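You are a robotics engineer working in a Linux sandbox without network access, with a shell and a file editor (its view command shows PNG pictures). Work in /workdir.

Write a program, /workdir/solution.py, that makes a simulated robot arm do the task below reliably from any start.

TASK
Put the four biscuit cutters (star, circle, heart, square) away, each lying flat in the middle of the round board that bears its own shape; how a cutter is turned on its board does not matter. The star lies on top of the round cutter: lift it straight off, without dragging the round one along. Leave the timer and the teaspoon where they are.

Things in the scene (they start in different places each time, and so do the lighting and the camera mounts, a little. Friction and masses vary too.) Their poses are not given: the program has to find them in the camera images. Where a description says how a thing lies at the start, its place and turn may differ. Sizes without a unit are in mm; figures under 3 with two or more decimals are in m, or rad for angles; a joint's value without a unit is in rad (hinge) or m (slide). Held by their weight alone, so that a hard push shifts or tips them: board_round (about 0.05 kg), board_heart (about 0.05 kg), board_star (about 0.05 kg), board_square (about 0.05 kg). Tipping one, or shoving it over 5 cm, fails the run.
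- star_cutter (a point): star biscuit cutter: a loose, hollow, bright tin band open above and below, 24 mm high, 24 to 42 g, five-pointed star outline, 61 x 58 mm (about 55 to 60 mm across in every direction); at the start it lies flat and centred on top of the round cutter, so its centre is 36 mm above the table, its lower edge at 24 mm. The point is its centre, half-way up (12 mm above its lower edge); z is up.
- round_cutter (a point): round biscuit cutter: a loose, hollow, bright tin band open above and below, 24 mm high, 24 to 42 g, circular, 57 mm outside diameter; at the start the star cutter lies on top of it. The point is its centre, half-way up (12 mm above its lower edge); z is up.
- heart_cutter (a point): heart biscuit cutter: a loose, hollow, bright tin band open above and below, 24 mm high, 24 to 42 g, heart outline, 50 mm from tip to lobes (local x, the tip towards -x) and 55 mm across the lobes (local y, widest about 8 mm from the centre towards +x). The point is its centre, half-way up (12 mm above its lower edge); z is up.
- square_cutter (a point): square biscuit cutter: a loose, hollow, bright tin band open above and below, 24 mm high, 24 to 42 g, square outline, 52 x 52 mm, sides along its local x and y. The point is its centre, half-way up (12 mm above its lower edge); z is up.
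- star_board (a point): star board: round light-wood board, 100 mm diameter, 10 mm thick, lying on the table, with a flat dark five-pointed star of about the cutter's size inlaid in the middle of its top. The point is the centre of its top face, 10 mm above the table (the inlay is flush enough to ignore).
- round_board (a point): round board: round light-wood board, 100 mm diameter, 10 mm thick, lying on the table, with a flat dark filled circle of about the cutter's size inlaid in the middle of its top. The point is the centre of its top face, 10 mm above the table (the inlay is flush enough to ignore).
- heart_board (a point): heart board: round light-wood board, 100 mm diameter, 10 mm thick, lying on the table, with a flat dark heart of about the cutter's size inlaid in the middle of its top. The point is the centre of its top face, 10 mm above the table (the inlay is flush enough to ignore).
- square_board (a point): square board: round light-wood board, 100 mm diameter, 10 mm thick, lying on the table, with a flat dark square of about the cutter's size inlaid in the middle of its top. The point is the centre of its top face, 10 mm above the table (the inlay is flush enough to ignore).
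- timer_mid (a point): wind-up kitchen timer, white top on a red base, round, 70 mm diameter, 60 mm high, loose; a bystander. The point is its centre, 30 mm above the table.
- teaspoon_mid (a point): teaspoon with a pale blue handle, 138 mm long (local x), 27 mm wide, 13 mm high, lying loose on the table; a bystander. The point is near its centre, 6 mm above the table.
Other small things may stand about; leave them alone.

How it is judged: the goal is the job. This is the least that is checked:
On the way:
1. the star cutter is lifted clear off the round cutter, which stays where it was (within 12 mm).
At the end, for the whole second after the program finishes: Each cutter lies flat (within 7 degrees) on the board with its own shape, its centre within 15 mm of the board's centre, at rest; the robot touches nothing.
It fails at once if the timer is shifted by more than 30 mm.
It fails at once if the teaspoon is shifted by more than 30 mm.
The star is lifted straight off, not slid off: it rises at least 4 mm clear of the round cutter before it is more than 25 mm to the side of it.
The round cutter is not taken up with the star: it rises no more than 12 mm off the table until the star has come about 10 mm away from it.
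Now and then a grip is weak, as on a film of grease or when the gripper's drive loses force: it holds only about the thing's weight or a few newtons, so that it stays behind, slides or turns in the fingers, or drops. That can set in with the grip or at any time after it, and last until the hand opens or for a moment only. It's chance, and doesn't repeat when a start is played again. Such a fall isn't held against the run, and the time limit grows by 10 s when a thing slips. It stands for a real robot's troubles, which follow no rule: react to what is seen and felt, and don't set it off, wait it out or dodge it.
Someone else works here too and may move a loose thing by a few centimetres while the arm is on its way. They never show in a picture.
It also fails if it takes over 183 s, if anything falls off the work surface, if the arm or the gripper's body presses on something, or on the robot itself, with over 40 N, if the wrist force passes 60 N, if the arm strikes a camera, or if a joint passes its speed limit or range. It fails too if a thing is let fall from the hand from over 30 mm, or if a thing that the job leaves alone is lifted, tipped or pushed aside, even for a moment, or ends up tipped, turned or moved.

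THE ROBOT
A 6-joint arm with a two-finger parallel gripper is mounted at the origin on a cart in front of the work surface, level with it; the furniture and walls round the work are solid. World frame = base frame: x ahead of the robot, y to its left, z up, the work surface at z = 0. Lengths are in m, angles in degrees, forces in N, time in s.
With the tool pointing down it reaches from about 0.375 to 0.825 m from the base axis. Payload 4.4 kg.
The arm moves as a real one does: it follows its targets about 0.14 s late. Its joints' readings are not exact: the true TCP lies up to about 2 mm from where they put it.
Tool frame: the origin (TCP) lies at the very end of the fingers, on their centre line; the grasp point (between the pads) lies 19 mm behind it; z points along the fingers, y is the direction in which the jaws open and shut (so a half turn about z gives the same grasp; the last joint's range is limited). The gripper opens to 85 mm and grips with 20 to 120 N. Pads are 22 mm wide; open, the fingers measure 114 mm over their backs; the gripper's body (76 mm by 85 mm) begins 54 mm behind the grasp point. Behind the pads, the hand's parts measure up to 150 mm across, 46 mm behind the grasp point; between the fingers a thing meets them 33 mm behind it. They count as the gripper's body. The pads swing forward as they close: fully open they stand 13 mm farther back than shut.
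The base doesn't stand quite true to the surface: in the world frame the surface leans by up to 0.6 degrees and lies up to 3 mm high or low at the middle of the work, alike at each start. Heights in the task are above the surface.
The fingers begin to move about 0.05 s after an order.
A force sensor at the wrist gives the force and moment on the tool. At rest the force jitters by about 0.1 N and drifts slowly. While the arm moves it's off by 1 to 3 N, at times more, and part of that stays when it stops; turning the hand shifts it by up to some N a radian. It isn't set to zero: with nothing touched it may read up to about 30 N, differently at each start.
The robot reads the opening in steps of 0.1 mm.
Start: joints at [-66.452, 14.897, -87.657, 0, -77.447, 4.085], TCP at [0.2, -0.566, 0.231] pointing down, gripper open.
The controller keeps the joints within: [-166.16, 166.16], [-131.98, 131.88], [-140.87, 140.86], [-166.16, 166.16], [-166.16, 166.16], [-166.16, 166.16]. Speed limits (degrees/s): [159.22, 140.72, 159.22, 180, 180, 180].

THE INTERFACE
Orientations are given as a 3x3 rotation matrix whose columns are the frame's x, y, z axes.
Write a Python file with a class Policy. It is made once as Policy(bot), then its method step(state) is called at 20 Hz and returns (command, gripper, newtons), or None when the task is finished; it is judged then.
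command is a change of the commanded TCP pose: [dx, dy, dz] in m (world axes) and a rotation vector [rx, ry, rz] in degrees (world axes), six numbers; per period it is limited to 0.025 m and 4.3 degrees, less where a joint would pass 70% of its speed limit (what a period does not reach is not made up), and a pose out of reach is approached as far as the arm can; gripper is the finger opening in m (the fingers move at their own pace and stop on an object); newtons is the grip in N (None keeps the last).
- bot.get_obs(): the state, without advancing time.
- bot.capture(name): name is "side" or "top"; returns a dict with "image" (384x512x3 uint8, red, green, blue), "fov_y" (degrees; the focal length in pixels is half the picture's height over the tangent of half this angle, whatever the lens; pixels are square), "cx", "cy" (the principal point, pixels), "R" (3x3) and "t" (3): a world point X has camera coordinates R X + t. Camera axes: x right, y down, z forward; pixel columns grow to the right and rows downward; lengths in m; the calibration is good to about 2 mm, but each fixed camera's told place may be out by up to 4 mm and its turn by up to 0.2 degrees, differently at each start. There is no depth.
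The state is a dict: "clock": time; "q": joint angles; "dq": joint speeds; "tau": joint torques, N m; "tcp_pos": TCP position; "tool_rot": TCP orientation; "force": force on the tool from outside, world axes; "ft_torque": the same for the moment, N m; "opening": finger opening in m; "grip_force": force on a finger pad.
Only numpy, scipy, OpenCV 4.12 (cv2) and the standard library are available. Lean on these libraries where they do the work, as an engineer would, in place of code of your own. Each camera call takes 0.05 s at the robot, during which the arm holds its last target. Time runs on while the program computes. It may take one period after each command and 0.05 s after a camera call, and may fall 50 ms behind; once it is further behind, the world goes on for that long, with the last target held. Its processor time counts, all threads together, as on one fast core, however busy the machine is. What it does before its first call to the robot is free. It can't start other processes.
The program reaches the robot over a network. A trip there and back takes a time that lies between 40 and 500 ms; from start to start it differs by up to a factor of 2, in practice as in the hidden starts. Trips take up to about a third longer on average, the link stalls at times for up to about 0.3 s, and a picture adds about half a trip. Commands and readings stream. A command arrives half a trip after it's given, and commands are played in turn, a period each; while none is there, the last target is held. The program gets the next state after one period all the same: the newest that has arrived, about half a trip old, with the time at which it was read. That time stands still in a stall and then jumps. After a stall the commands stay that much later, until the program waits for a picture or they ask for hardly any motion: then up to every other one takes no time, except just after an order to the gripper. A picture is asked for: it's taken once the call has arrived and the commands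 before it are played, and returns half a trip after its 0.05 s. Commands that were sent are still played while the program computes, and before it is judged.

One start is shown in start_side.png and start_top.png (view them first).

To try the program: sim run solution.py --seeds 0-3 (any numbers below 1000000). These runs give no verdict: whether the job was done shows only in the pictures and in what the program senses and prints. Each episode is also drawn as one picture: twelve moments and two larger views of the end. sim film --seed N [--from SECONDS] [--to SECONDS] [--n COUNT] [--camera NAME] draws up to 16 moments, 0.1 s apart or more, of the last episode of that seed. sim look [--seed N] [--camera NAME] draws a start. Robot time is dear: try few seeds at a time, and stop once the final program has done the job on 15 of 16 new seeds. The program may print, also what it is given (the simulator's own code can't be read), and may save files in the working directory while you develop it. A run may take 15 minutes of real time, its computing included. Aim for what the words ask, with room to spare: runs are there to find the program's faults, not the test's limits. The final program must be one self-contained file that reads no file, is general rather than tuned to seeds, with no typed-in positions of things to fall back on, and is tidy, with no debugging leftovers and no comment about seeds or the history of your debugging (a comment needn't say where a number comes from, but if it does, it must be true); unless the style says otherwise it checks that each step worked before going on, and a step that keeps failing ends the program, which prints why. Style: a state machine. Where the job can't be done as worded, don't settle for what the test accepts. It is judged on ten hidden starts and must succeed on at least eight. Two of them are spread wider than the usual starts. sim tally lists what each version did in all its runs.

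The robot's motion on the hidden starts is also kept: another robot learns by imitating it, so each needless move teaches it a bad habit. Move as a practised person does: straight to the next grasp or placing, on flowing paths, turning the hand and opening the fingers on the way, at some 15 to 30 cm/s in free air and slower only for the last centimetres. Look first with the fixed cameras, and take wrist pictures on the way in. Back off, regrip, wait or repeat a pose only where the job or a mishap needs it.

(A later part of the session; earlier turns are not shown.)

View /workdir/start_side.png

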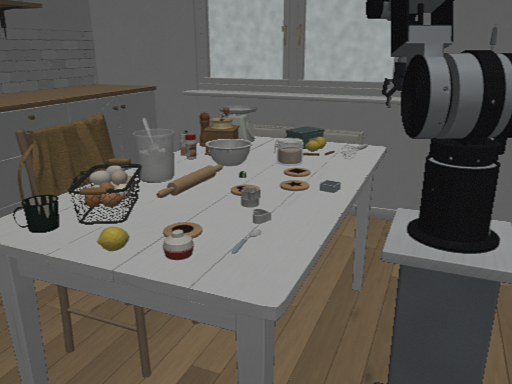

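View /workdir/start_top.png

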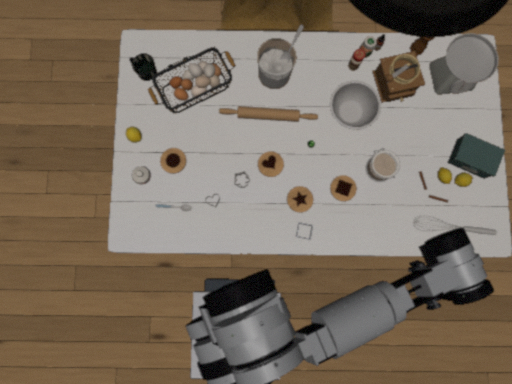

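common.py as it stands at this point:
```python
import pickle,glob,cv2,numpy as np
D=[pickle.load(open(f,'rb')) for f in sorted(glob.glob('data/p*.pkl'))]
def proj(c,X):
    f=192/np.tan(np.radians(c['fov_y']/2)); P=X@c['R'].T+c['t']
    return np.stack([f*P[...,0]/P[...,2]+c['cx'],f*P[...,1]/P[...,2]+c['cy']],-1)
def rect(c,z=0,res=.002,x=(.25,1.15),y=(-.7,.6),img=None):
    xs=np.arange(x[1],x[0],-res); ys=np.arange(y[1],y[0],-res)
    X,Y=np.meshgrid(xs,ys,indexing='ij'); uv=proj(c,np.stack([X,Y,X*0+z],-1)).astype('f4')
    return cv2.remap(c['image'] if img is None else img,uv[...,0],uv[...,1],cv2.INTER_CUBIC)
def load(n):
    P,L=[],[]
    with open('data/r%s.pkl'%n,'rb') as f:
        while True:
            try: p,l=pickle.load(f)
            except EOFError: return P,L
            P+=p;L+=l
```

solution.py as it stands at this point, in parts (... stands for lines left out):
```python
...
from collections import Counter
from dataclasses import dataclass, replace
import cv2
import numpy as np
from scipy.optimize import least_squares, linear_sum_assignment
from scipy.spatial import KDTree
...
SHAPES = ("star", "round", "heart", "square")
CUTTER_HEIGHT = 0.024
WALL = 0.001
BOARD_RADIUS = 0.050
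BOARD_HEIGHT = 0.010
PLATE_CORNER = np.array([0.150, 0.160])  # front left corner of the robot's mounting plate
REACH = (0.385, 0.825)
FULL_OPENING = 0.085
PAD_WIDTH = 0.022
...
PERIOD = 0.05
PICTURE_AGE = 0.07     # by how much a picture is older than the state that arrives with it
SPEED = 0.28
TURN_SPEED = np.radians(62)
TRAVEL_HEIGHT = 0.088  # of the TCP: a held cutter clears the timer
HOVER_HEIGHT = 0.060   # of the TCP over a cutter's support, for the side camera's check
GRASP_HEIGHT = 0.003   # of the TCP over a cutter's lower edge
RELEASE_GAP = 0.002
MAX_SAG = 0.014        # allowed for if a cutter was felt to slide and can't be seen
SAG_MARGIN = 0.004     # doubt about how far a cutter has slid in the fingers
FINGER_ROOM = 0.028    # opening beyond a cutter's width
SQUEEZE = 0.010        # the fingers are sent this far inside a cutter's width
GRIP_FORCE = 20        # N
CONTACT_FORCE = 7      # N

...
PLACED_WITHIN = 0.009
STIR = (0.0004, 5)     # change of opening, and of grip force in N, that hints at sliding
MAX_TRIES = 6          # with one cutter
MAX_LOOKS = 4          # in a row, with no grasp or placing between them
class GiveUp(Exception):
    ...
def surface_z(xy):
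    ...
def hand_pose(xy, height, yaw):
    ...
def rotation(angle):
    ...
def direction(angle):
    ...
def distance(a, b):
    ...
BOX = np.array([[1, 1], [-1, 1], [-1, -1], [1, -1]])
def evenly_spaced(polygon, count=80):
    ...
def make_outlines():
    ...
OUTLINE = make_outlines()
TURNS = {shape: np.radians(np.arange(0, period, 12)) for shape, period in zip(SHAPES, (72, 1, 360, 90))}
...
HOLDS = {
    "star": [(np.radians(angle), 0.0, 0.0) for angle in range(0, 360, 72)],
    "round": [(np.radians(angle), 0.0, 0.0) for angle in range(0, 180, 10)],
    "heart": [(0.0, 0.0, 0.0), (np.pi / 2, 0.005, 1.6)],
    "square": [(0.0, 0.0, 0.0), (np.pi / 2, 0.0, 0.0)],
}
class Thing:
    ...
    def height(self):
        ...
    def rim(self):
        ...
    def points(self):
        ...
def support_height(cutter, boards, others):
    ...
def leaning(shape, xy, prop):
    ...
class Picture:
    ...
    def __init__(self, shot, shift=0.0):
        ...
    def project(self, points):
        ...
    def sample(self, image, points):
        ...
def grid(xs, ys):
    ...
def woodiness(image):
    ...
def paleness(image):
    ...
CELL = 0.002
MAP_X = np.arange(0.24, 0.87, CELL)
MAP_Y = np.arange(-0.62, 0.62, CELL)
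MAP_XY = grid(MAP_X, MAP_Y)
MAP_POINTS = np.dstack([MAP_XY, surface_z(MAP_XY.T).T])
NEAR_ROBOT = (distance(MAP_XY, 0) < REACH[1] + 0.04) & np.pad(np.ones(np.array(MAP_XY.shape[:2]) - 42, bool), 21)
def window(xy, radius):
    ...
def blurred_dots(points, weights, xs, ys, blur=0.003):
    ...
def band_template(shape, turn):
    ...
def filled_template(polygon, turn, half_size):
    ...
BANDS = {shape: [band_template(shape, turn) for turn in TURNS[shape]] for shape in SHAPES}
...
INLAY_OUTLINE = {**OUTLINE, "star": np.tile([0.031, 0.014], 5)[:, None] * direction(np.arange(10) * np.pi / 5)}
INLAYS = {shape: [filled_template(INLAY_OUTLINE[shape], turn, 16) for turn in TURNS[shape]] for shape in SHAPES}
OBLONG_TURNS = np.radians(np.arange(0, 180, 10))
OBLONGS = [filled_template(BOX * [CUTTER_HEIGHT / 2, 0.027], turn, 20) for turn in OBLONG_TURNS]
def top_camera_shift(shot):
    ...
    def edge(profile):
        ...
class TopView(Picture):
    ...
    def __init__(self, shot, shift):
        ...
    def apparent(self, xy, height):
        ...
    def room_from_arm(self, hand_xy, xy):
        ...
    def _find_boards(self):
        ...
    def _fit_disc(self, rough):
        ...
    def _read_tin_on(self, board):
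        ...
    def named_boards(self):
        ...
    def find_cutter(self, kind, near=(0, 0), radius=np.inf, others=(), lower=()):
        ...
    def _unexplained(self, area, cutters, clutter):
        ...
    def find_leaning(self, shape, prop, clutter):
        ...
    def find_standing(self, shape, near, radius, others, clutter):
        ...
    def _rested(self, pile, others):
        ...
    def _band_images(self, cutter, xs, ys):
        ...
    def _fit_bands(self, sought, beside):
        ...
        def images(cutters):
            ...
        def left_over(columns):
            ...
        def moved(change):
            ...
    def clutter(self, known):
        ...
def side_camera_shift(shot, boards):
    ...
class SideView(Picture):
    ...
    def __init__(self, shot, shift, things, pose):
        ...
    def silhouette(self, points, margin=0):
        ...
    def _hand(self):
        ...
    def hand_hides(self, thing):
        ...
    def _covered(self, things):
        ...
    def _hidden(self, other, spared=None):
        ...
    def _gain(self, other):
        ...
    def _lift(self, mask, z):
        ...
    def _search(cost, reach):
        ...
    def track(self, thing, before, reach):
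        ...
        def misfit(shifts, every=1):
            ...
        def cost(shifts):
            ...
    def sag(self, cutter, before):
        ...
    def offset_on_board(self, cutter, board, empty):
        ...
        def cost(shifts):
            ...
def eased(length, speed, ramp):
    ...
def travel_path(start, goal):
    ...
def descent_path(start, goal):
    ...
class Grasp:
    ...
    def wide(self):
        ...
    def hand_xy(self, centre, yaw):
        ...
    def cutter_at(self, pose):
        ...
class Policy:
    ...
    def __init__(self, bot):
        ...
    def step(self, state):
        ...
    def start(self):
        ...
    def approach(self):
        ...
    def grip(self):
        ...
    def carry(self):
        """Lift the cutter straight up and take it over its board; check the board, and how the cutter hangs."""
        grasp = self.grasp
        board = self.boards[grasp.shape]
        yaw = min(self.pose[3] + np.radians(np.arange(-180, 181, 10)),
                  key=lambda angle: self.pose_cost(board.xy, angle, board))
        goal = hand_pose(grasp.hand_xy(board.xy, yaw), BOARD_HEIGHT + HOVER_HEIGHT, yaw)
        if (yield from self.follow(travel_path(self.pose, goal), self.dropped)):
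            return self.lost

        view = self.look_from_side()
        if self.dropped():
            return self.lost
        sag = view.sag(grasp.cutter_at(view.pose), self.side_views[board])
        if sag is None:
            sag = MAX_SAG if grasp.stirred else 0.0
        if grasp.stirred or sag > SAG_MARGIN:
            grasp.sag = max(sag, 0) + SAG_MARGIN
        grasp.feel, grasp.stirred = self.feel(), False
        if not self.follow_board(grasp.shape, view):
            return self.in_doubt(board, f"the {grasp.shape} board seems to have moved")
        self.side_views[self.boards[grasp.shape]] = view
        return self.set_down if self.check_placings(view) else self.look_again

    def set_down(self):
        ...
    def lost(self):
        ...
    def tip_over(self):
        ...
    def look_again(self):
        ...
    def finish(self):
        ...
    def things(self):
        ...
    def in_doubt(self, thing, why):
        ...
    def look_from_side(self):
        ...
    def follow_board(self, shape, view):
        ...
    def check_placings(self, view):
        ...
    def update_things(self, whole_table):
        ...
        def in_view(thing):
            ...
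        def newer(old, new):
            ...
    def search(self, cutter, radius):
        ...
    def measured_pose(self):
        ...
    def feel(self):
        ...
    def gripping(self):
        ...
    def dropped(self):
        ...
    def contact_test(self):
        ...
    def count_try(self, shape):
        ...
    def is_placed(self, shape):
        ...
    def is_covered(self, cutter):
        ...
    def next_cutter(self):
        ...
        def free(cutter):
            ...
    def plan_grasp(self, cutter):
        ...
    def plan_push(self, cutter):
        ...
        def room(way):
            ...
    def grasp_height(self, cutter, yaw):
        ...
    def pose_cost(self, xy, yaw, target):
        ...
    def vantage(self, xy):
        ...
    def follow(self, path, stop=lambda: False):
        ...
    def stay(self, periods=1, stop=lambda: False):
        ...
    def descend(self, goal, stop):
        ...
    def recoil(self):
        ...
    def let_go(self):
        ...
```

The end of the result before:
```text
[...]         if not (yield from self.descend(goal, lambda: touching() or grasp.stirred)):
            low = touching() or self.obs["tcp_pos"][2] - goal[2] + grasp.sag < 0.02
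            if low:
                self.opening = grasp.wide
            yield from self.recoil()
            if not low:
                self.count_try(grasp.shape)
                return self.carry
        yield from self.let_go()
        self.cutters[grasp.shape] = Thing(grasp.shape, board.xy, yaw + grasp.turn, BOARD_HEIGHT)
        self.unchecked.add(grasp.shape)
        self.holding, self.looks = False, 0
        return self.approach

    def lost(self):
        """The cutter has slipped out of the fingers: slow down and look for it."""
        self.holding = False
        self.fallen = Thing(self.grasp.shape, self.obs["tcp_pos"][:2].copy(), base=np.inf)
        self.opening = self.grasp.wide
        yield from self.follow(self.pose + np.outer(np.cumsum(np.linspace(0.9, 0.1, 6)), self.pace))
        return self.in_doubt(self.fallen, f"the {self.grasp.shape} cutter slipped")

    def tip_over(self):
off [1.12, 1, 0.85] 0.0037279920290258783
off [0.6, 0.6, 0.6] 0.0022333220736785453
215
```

```bash
cd /workdir; python3 - <<'E'
s=open('solution.py').read()
a="            grasp.sag = max(sag, 0) + SAG_MARGIN\n"; assert a in s
s=s.replace(a,"            grasp.sag = min(max(sag, 0) + SAG_MARGIN, MAX_REST_HEIGHT - grasp.height)\n")
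a="MAX_SAG = 0.014 "
s=s.replace(a,"MAX_REST_HEIGHT = 0.028  # of the TCP over the lowest point of any cutter it can hold\n"+a,1)
open('solution.py','w').write(s)
E
grep -o "def [a-z_]*" solution.py | sort | uniq -d; sed -n 1,58p solution.py; sim run solution.py --seeds 100-107 | tee f1.txt
```

```text
def __init__
def cost
"""Put four biscuit cutters on the boards that bear their shapes.

The top camera finds the things.  The arm hides them from it on the last stretch,
so the side camera checks from under the hand that the thing aimed at is still in
place, and that each cutter put away lies on its board.  A lost cutter, or any
doubt, is settled by moving the arm aside for a new look from the top.

    start -> approach -> grip -> carry -> set_down -> approach ... -> finish
    a slip -> lost -> look_again -> approach
    a doubt -> look_again -> approach (or carry, with a cutter in hand)
    a cutter on its side -> tip_over -> look_again

Lengths are in m and angles in rad; heights are above the work surface.
"""
from collections import Counter
from dataclasses import dataclass, replace

import cv2
import numpy as np
from scipy.optimize import least_squares, linear_sum_assignment
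from scipy.spatial import KDTree

cv2.setNumThreads(1)

# The things and the robot
SHAPES = ("star", "round", "heart", "square")
CUTTER_HEIGHT = 0.024
WALL = 0.001
BOARD_RADIUS = 0.050
BOARD_HEIGHT = 0.010
PLATE_CORNER = np.array([0.150, 0.160])  # front left corner of the robot's mounting plate
REACH = (0.385, 0.825)
FULL_OPENING = 0.085
PAD_WIDTH = 0.022

# Motion
PERIOD = 0.05
PICTURE_AGE = 0.07     # by how much a picture is older than the state that arrives with it
SPEED = 0.28
TURN_SPEED = np.radians(62)
TRAVEL_HEIGHT = 0.088  # of the TCP: a held cutter clears the timer
HOVER_HEIGHT = 0.060   # of the TCP over a cutter's support, for the side camera's check
GRASP_HEIGHT = 0.003   # of the TCP over a cutter's lower edge
RELEASE_GAP = 0.002
MAX_REST_HEIGHT = 0.028  # of the TCP over the lowest point of any cutter it can hold
MAX_SAG = 0.014        # allowed for if a cutter was felt to slide and can't be seen
SAG_MARGIN = 0.004     # doubt about how far a cutter has slid in the fingers
FINGER_ROOM = 0.028    # opening beyond a cutter's width
SQUEEZE = 0.010        # the fingers are sent this far inside a cutter's width
GRIP_FORCE = 20        # N
CONTACT_FORCE = 7      # N

# Checks
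PLACED_WITHIN = 0.009
STIR = (0.0004, 5)     # change of opening, and of grip force in N, that hints at sliding
MAX_TRIES = 6          # with one cutter
MAX_LOOKS = 4          # in a row, with no grasp or placing between them

seed 100: ran (31.16 s, 0.23 s of it while the program computed)
  peaks (forces smoothed over 0.04 s; joint_speed as a share of its limit): {'wrist_N': 10.11, 'joint_speed': 0.25}
  printed:
    All four cutters lie on their boards.
seed 101: ran (34.24 s, 0.25 s of it while the program computed)
  peaks (forces smoothed over 0.04 s; joint_speed as a share of its limit): {'wrist_N': 8.29, 'joint_speed': 0.4}
  printed:
    All four cutters lie on their boards.
seed 102: ran (30.43 s, 0.22 s of it while the program computed)
  peaks (forces smoothed over 0.04 s; joint_speed as a share of its limit): {'wrist_N': 8.77, 'joint_speed': 0.25}; upsets: ['board_star was moved 26 mm at 7.7 s']
  printed:
    All four cutters lie on their boards.
seed 103: ran (29.26 s, 0.24 s of it while the program computed)
  peaks (forces smoothed over 0.04 s; joint_speed as a share of its limit): {'wrist_N': 12.38, 'joint_speed': 0.5}; upsets: ['board_star was moved 18 mm at 1.6 s']
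  printed:
    All four cutters lie on their boards.
seed 104: ran (28.39 s, 0.27 s of it while the program computed)
  peaks (forces smoothed over 0.04 s; joint_speed as a share of its limit): {'wrist_N': 9.11, 'joint_speed': 0.32}
  printed:
    All four cutters lie on their boards.
seed 105: ran (29.92 s, 0.23 s of it while the program computed)
  peaks (forces smoothed over 0.04 s; joint_speed as a share of its limit): {'wrist_N': 8.25, 'joint_speed': 0.35}; upsets: ['board_star was moved 29 mm at 11.9 s']
  printed:
    All four cutters lie on their boards.
seed 106: ran (29.25 s, 0.25 s of it while the program computed)
  peaks (forces smoothed over 0.04 s; joint_speed as a share of its limit): {'wrist_N': 13.41, 'joint_speed': 0.31}
  printed:
    All four cutters lie on their boards.
seed 107: ran (29.17 s, 0.24 s of it while the program computed)
  peaks (forces smoothed over 0.04 s; joint_speed as a share of its limit): {'wrist_N': 8.6, 'joint_speed': 0.44}
  printed:
    All four cutters lie on their boards.
seed 100 drawn, picture: /workdir/pics/film_66_100.png
seed 101 drawn, picture: /workdir/pics/film_66_101.png
seed 102 drawn, picture: /workdir/pics/film_66_102.png
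seed 103 drawn, picture: /workdir/pics/film_66_103.png
seed 104 drawn, picture: /workdir/pics/film_66_104.png
seed 105 drawn, picture: /workdir/pics/film_66_105.png
seed 106 drawn, picture: /workdir/pics/film_66_106.png
seed 107 drawn, picture: /workdir/pics/film_66_107.png
8 run
```

```bash
cd /workdir; sim run solution.py --seeds 108-115 | tee f2.txt | grep -v drawn; python3 - <<'E'
import re,cv2,numpy as np
fs=re.findall(r'picture: (\S+)',open('f1.txt').read()+open('f2.txt').read())
for k in (0,1):
    T=[]
    for f in fs[8*k:8*k+8]:
        a=cv2.imread(f); t=np.hstack([a[825:985,135:435],a[855:1015,700:1020]]); t=cv2.resize(t,None,fx=1.55,fy=1.55,interpolation=cv2.INTER_CUBIC)
        cv2.putText(t,f[-7:-4],(5,20),0,.7,(0,255,255),2); T.append(t)
    cv2.imwrite('pics/end%d.png'%k,np.vstack([np.hstack(T[i:i+2]) for i in (0,2,4,6)]))
E
```

View /workdir/pics/end0.png

View /workdir/pics/end1.png

```text
seed 108: ran (29.07 s, 0.25 s of it while the program computed)
  peaks (forces smoothed over 0.04 s; joint_speed as a share of its limit): {'wrist_N': 14.09, 'joint_speed': 0.31}; upsets: ['board_star was moved 27 mm at 5.6 s']
  printed:
    All four cutters lie on their boards.
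seed 109: ran (32.08 s, 0.24 s of it while the program computed)
  peaks (forces smoothed over 0.04 s; joint_speed as a share of its limit): {'wrist_N': 8.53, 'joint_speed': 0.32}
  printed:
    All four cutters lie on their boards.
seed 110: ran (30.5 s, 0.25 s of it while the program computed)
  peaks (forces smoothed over 0.04 s; joint_speed as a share of its limit): {'wrist_N': 12.49, 'joint_speed': 0.29}
  printed:
    All four cutters lie on their boards.
seed 111: ran (39.43 s, 0.24 s of it while the program computed)
  peaks (forces smoothed over 0.04 s; joint_speed as a share of its limit): {'wrist_N': 13.83, 'joint_speed': 0.36}
  printed:
    5.1 s: the heart cutter slipped.
    All four cutters lie on their boards.
seed 112: ran (29.04 s, 0.21 s of it while the program computed)
  peaks (forces smoothed over 0.04 s; joint_speed as a share of its limit): {'wrist_N': 9.53, 'joint_speed': 0.46}
  printed:
    All four cutters lie on their boards.
seed 113: ran (34.21 s, 0.23 s of it while the program computed)
  peaks (forces smoothed over 0.04 s; joint_speed as a share of its limit): {'wrist_N': 5.26, 'joint_speed': 0.28}
  printed:
    All four cutters lie on their boards.
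seed 114: ran (30.21 s, 0.23 s of it while the program computed)
  peaks (forces smoothed over 0.04 s; joint_speed as a share of its limit): {'wrist_N': 9.5, 'joint_speed': 0.38}
  printed:
    All four cutters lie on their boards.
seed 115: ran (29.81 s, 0.25 s of it while the program computed)
  peaks (forces smoothed over 0.04 s; joint_speed as a share of its limit): {'wrist_N': 9.52, 'joint_speed': 0.33}
  printed:
    All four cutters lie on their boards.
8 run
```

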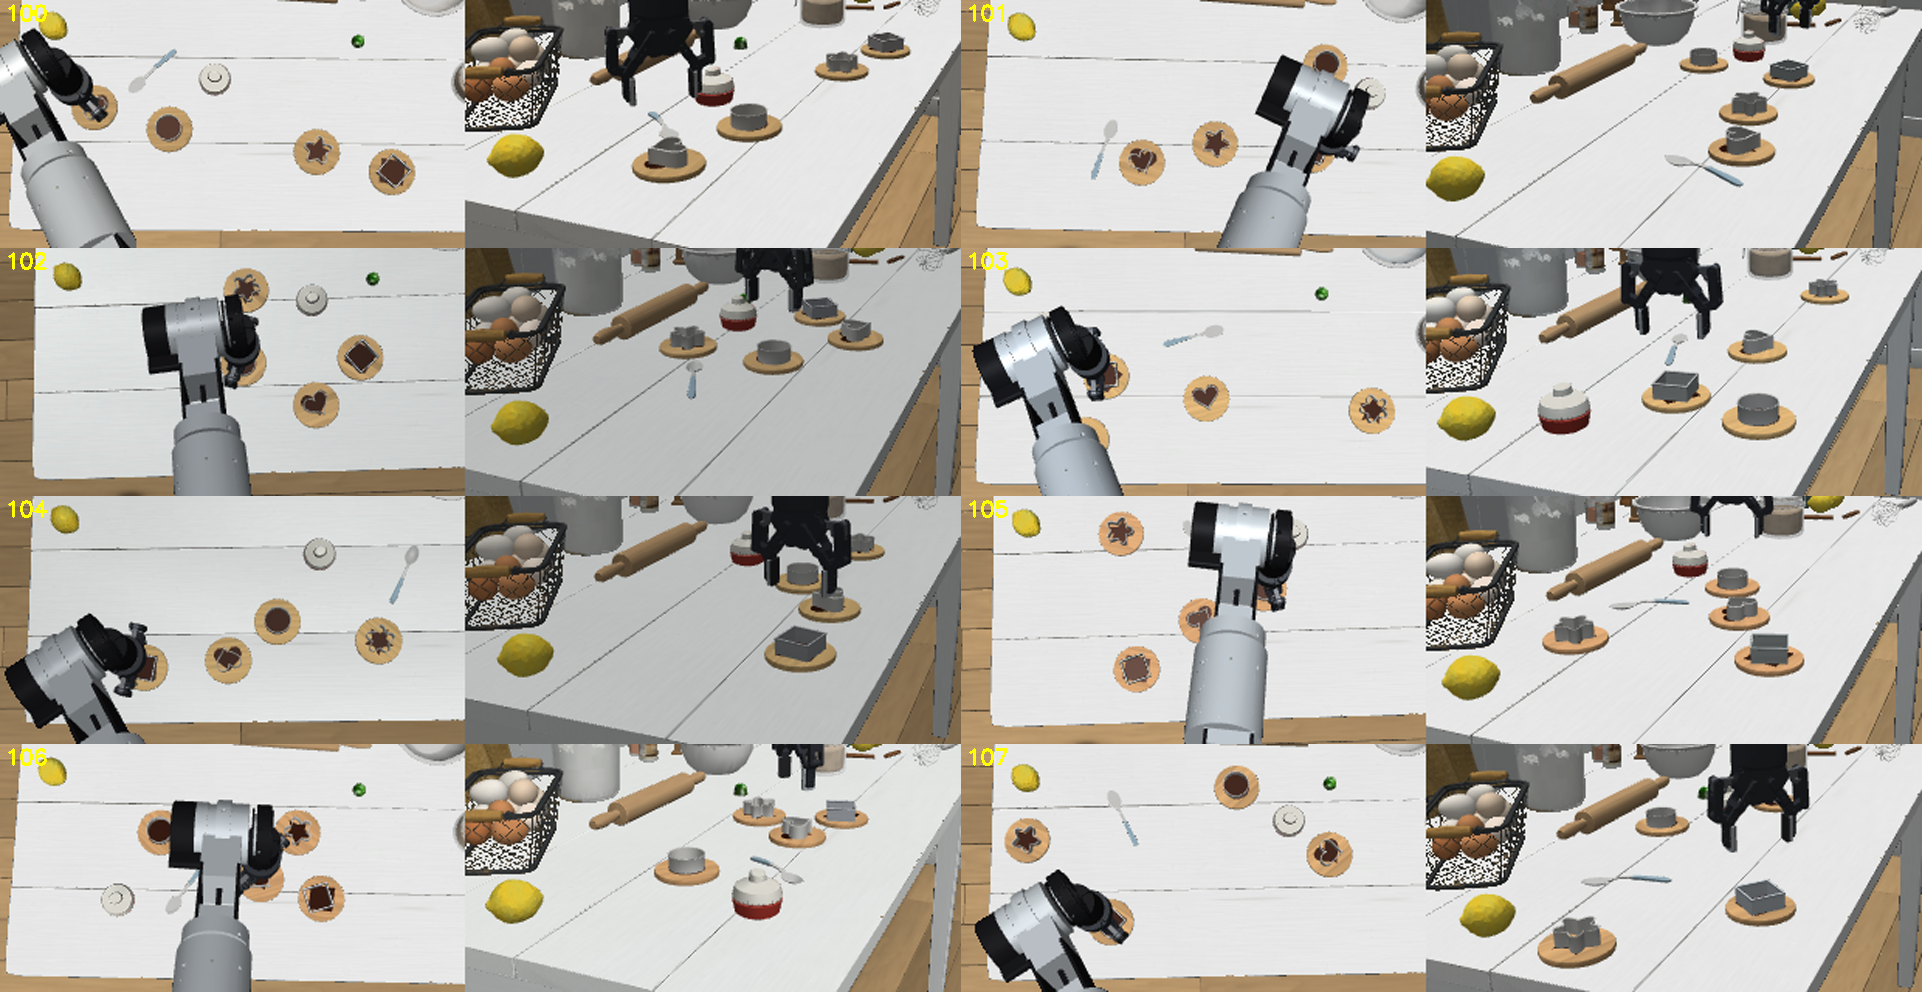

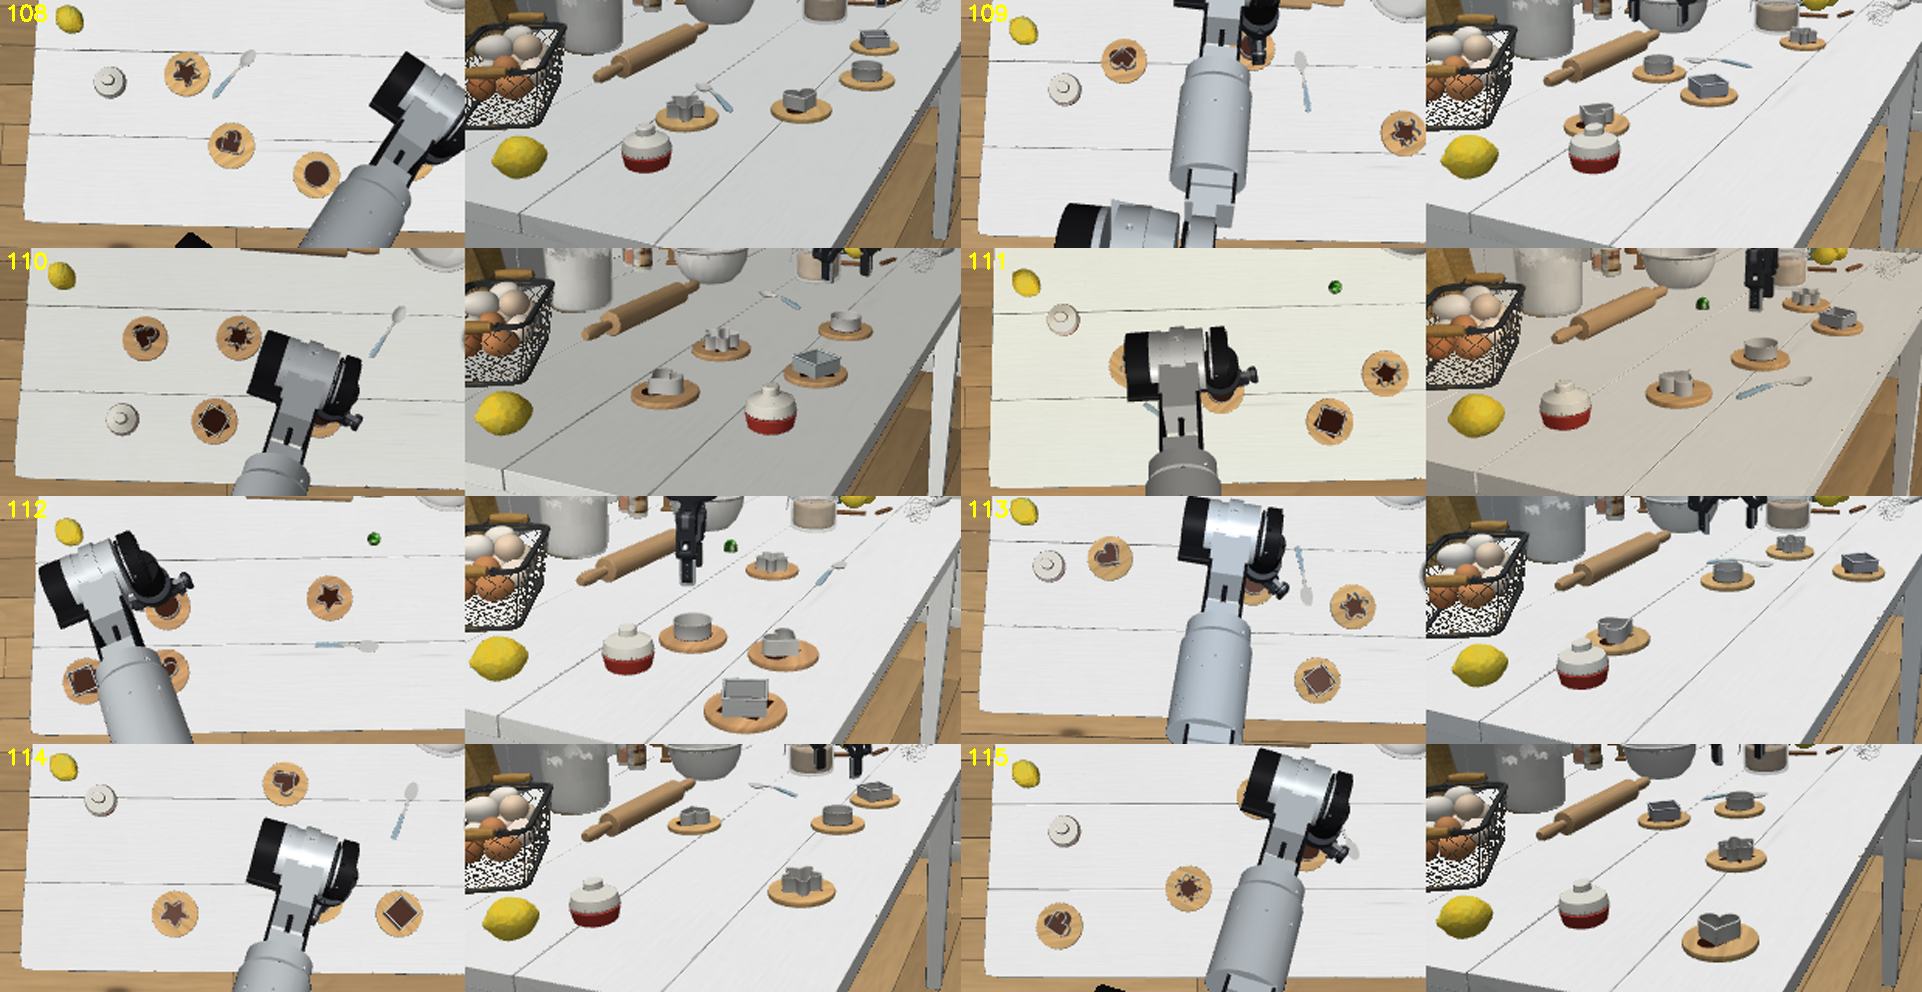

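```bash
cd /workdir; sim tally | tail -40; grep -n "print(\|seed\|open(" solution.py; python3 - <<'E'
from common import *
out=[]
for n in (18168,45874,41912,22657,16969,30504,28424,45538,8166,9152,15043,22461,12273,7337):
    P,L=load(n)
    for i in range(1,len(L)):
        if L[i][3]=='carry' and L[i-1][3]=='grip' and L[i][0]['tcp_pos'][2]>.02:
            p=np.array([l[0]['tcp_pos'] for l in L[i:i+50]]); d=np.linalg.norm(p[:,:2]-p[0,:2],axis=1); z=p[:,2]-p[0,2]
            out.append((d[np.argmax(z>.004)]*1e3,z[np.argmax(d>.025)]*1e3))
out=np.array(out);print(len(out),'max sideways at 4mm up',out[:,0].max(),'min rise at 25mm aside',out[:,1].min())
E
mkdir -p dev && mv probe.py touch.py pv.py v.py t?.py an.py common.py dev.py devtail.py stress.py st.py out.txt f1.txt f2.txt data dev/; ls
```

```text
versions 1-1: 16 runs
version 2, touch.py: 1 runs, on seeds 0; peak wrist force 61 N, highest fall 0 mm, largest shift of a thing to be left alone 0 mm
version 3, touch.py: 1 runs, on seeds 4; peak wrist force 73 N, highest fall 0 mm, largest shift of a thing to be left alone 0 mm
version 4, touch.py: 1 runs, on seeds 4; peak wrist force 21 N, highest fall 0 mm, largest shift of a thing to be left alone 0 mm
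version 5, dev.py: 6 runs, on seeds 0-5; peak wrist force 43 N, highest fall 2 mm, largest shift of a thing to be left alone 0 mm
version 6, dev.py: 4 runs, on seeds 1-4; peak wrist force 62 N, highest fall 0 mm, largest shift of a thing to be left alone 0 mm
version 7, dev.py: 6 runs, on seeds 5-10; peak wrist force 14 N, highest fall 0 mm, largest shift of a thing to be left alone 0 mm
version 8, dev.py: 8 runs, on seeds 11-18; peak wrist force 14 N, highest fall 2 mm, largest shift of a thing to be left alone 0 mm
version 9, st.py: 4 runs, on seeds 19-22; peak wrist force 22 N, highest fall 2 mm, largest shift of a thing to be left alone 0 mm
version 10, st.py: 4 runs, on seeds 19-20,23-24; peak wrist force 8 N, highest fall 9 mm, largest shift of a thing to be left alone 0 mm
version 11, st.py: 4 runs, on seeds 20,23-25; peak wrist force 62 N, highest fall 4 mm, largest shift of a thing to be left alone 0 mm
version 12, st.py: 3 runs, on seeds 24-26; peak wrist force 10 N, highest fall 17 mm, largest shift of a thing to be left alone 0 mm
version 13, solution.py as it stands: 16 runs, on seeds 100-115; peak wrist force 14 N, highest fall 14 mm, largest shift of a thing to be left alone 0 mm
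716:                print(f"Giving up: {reason}.")
900:        print("All four cutters lie on their boards.")
908:        print(f"{self.obs['clock']:.1f} s: {why}.")
14 max sideways at 4mm up 4.497954643258484 min rise at 25mm aside 60.08307039907492
dev
pics
solution.py
start_side.png
start_top.png
```

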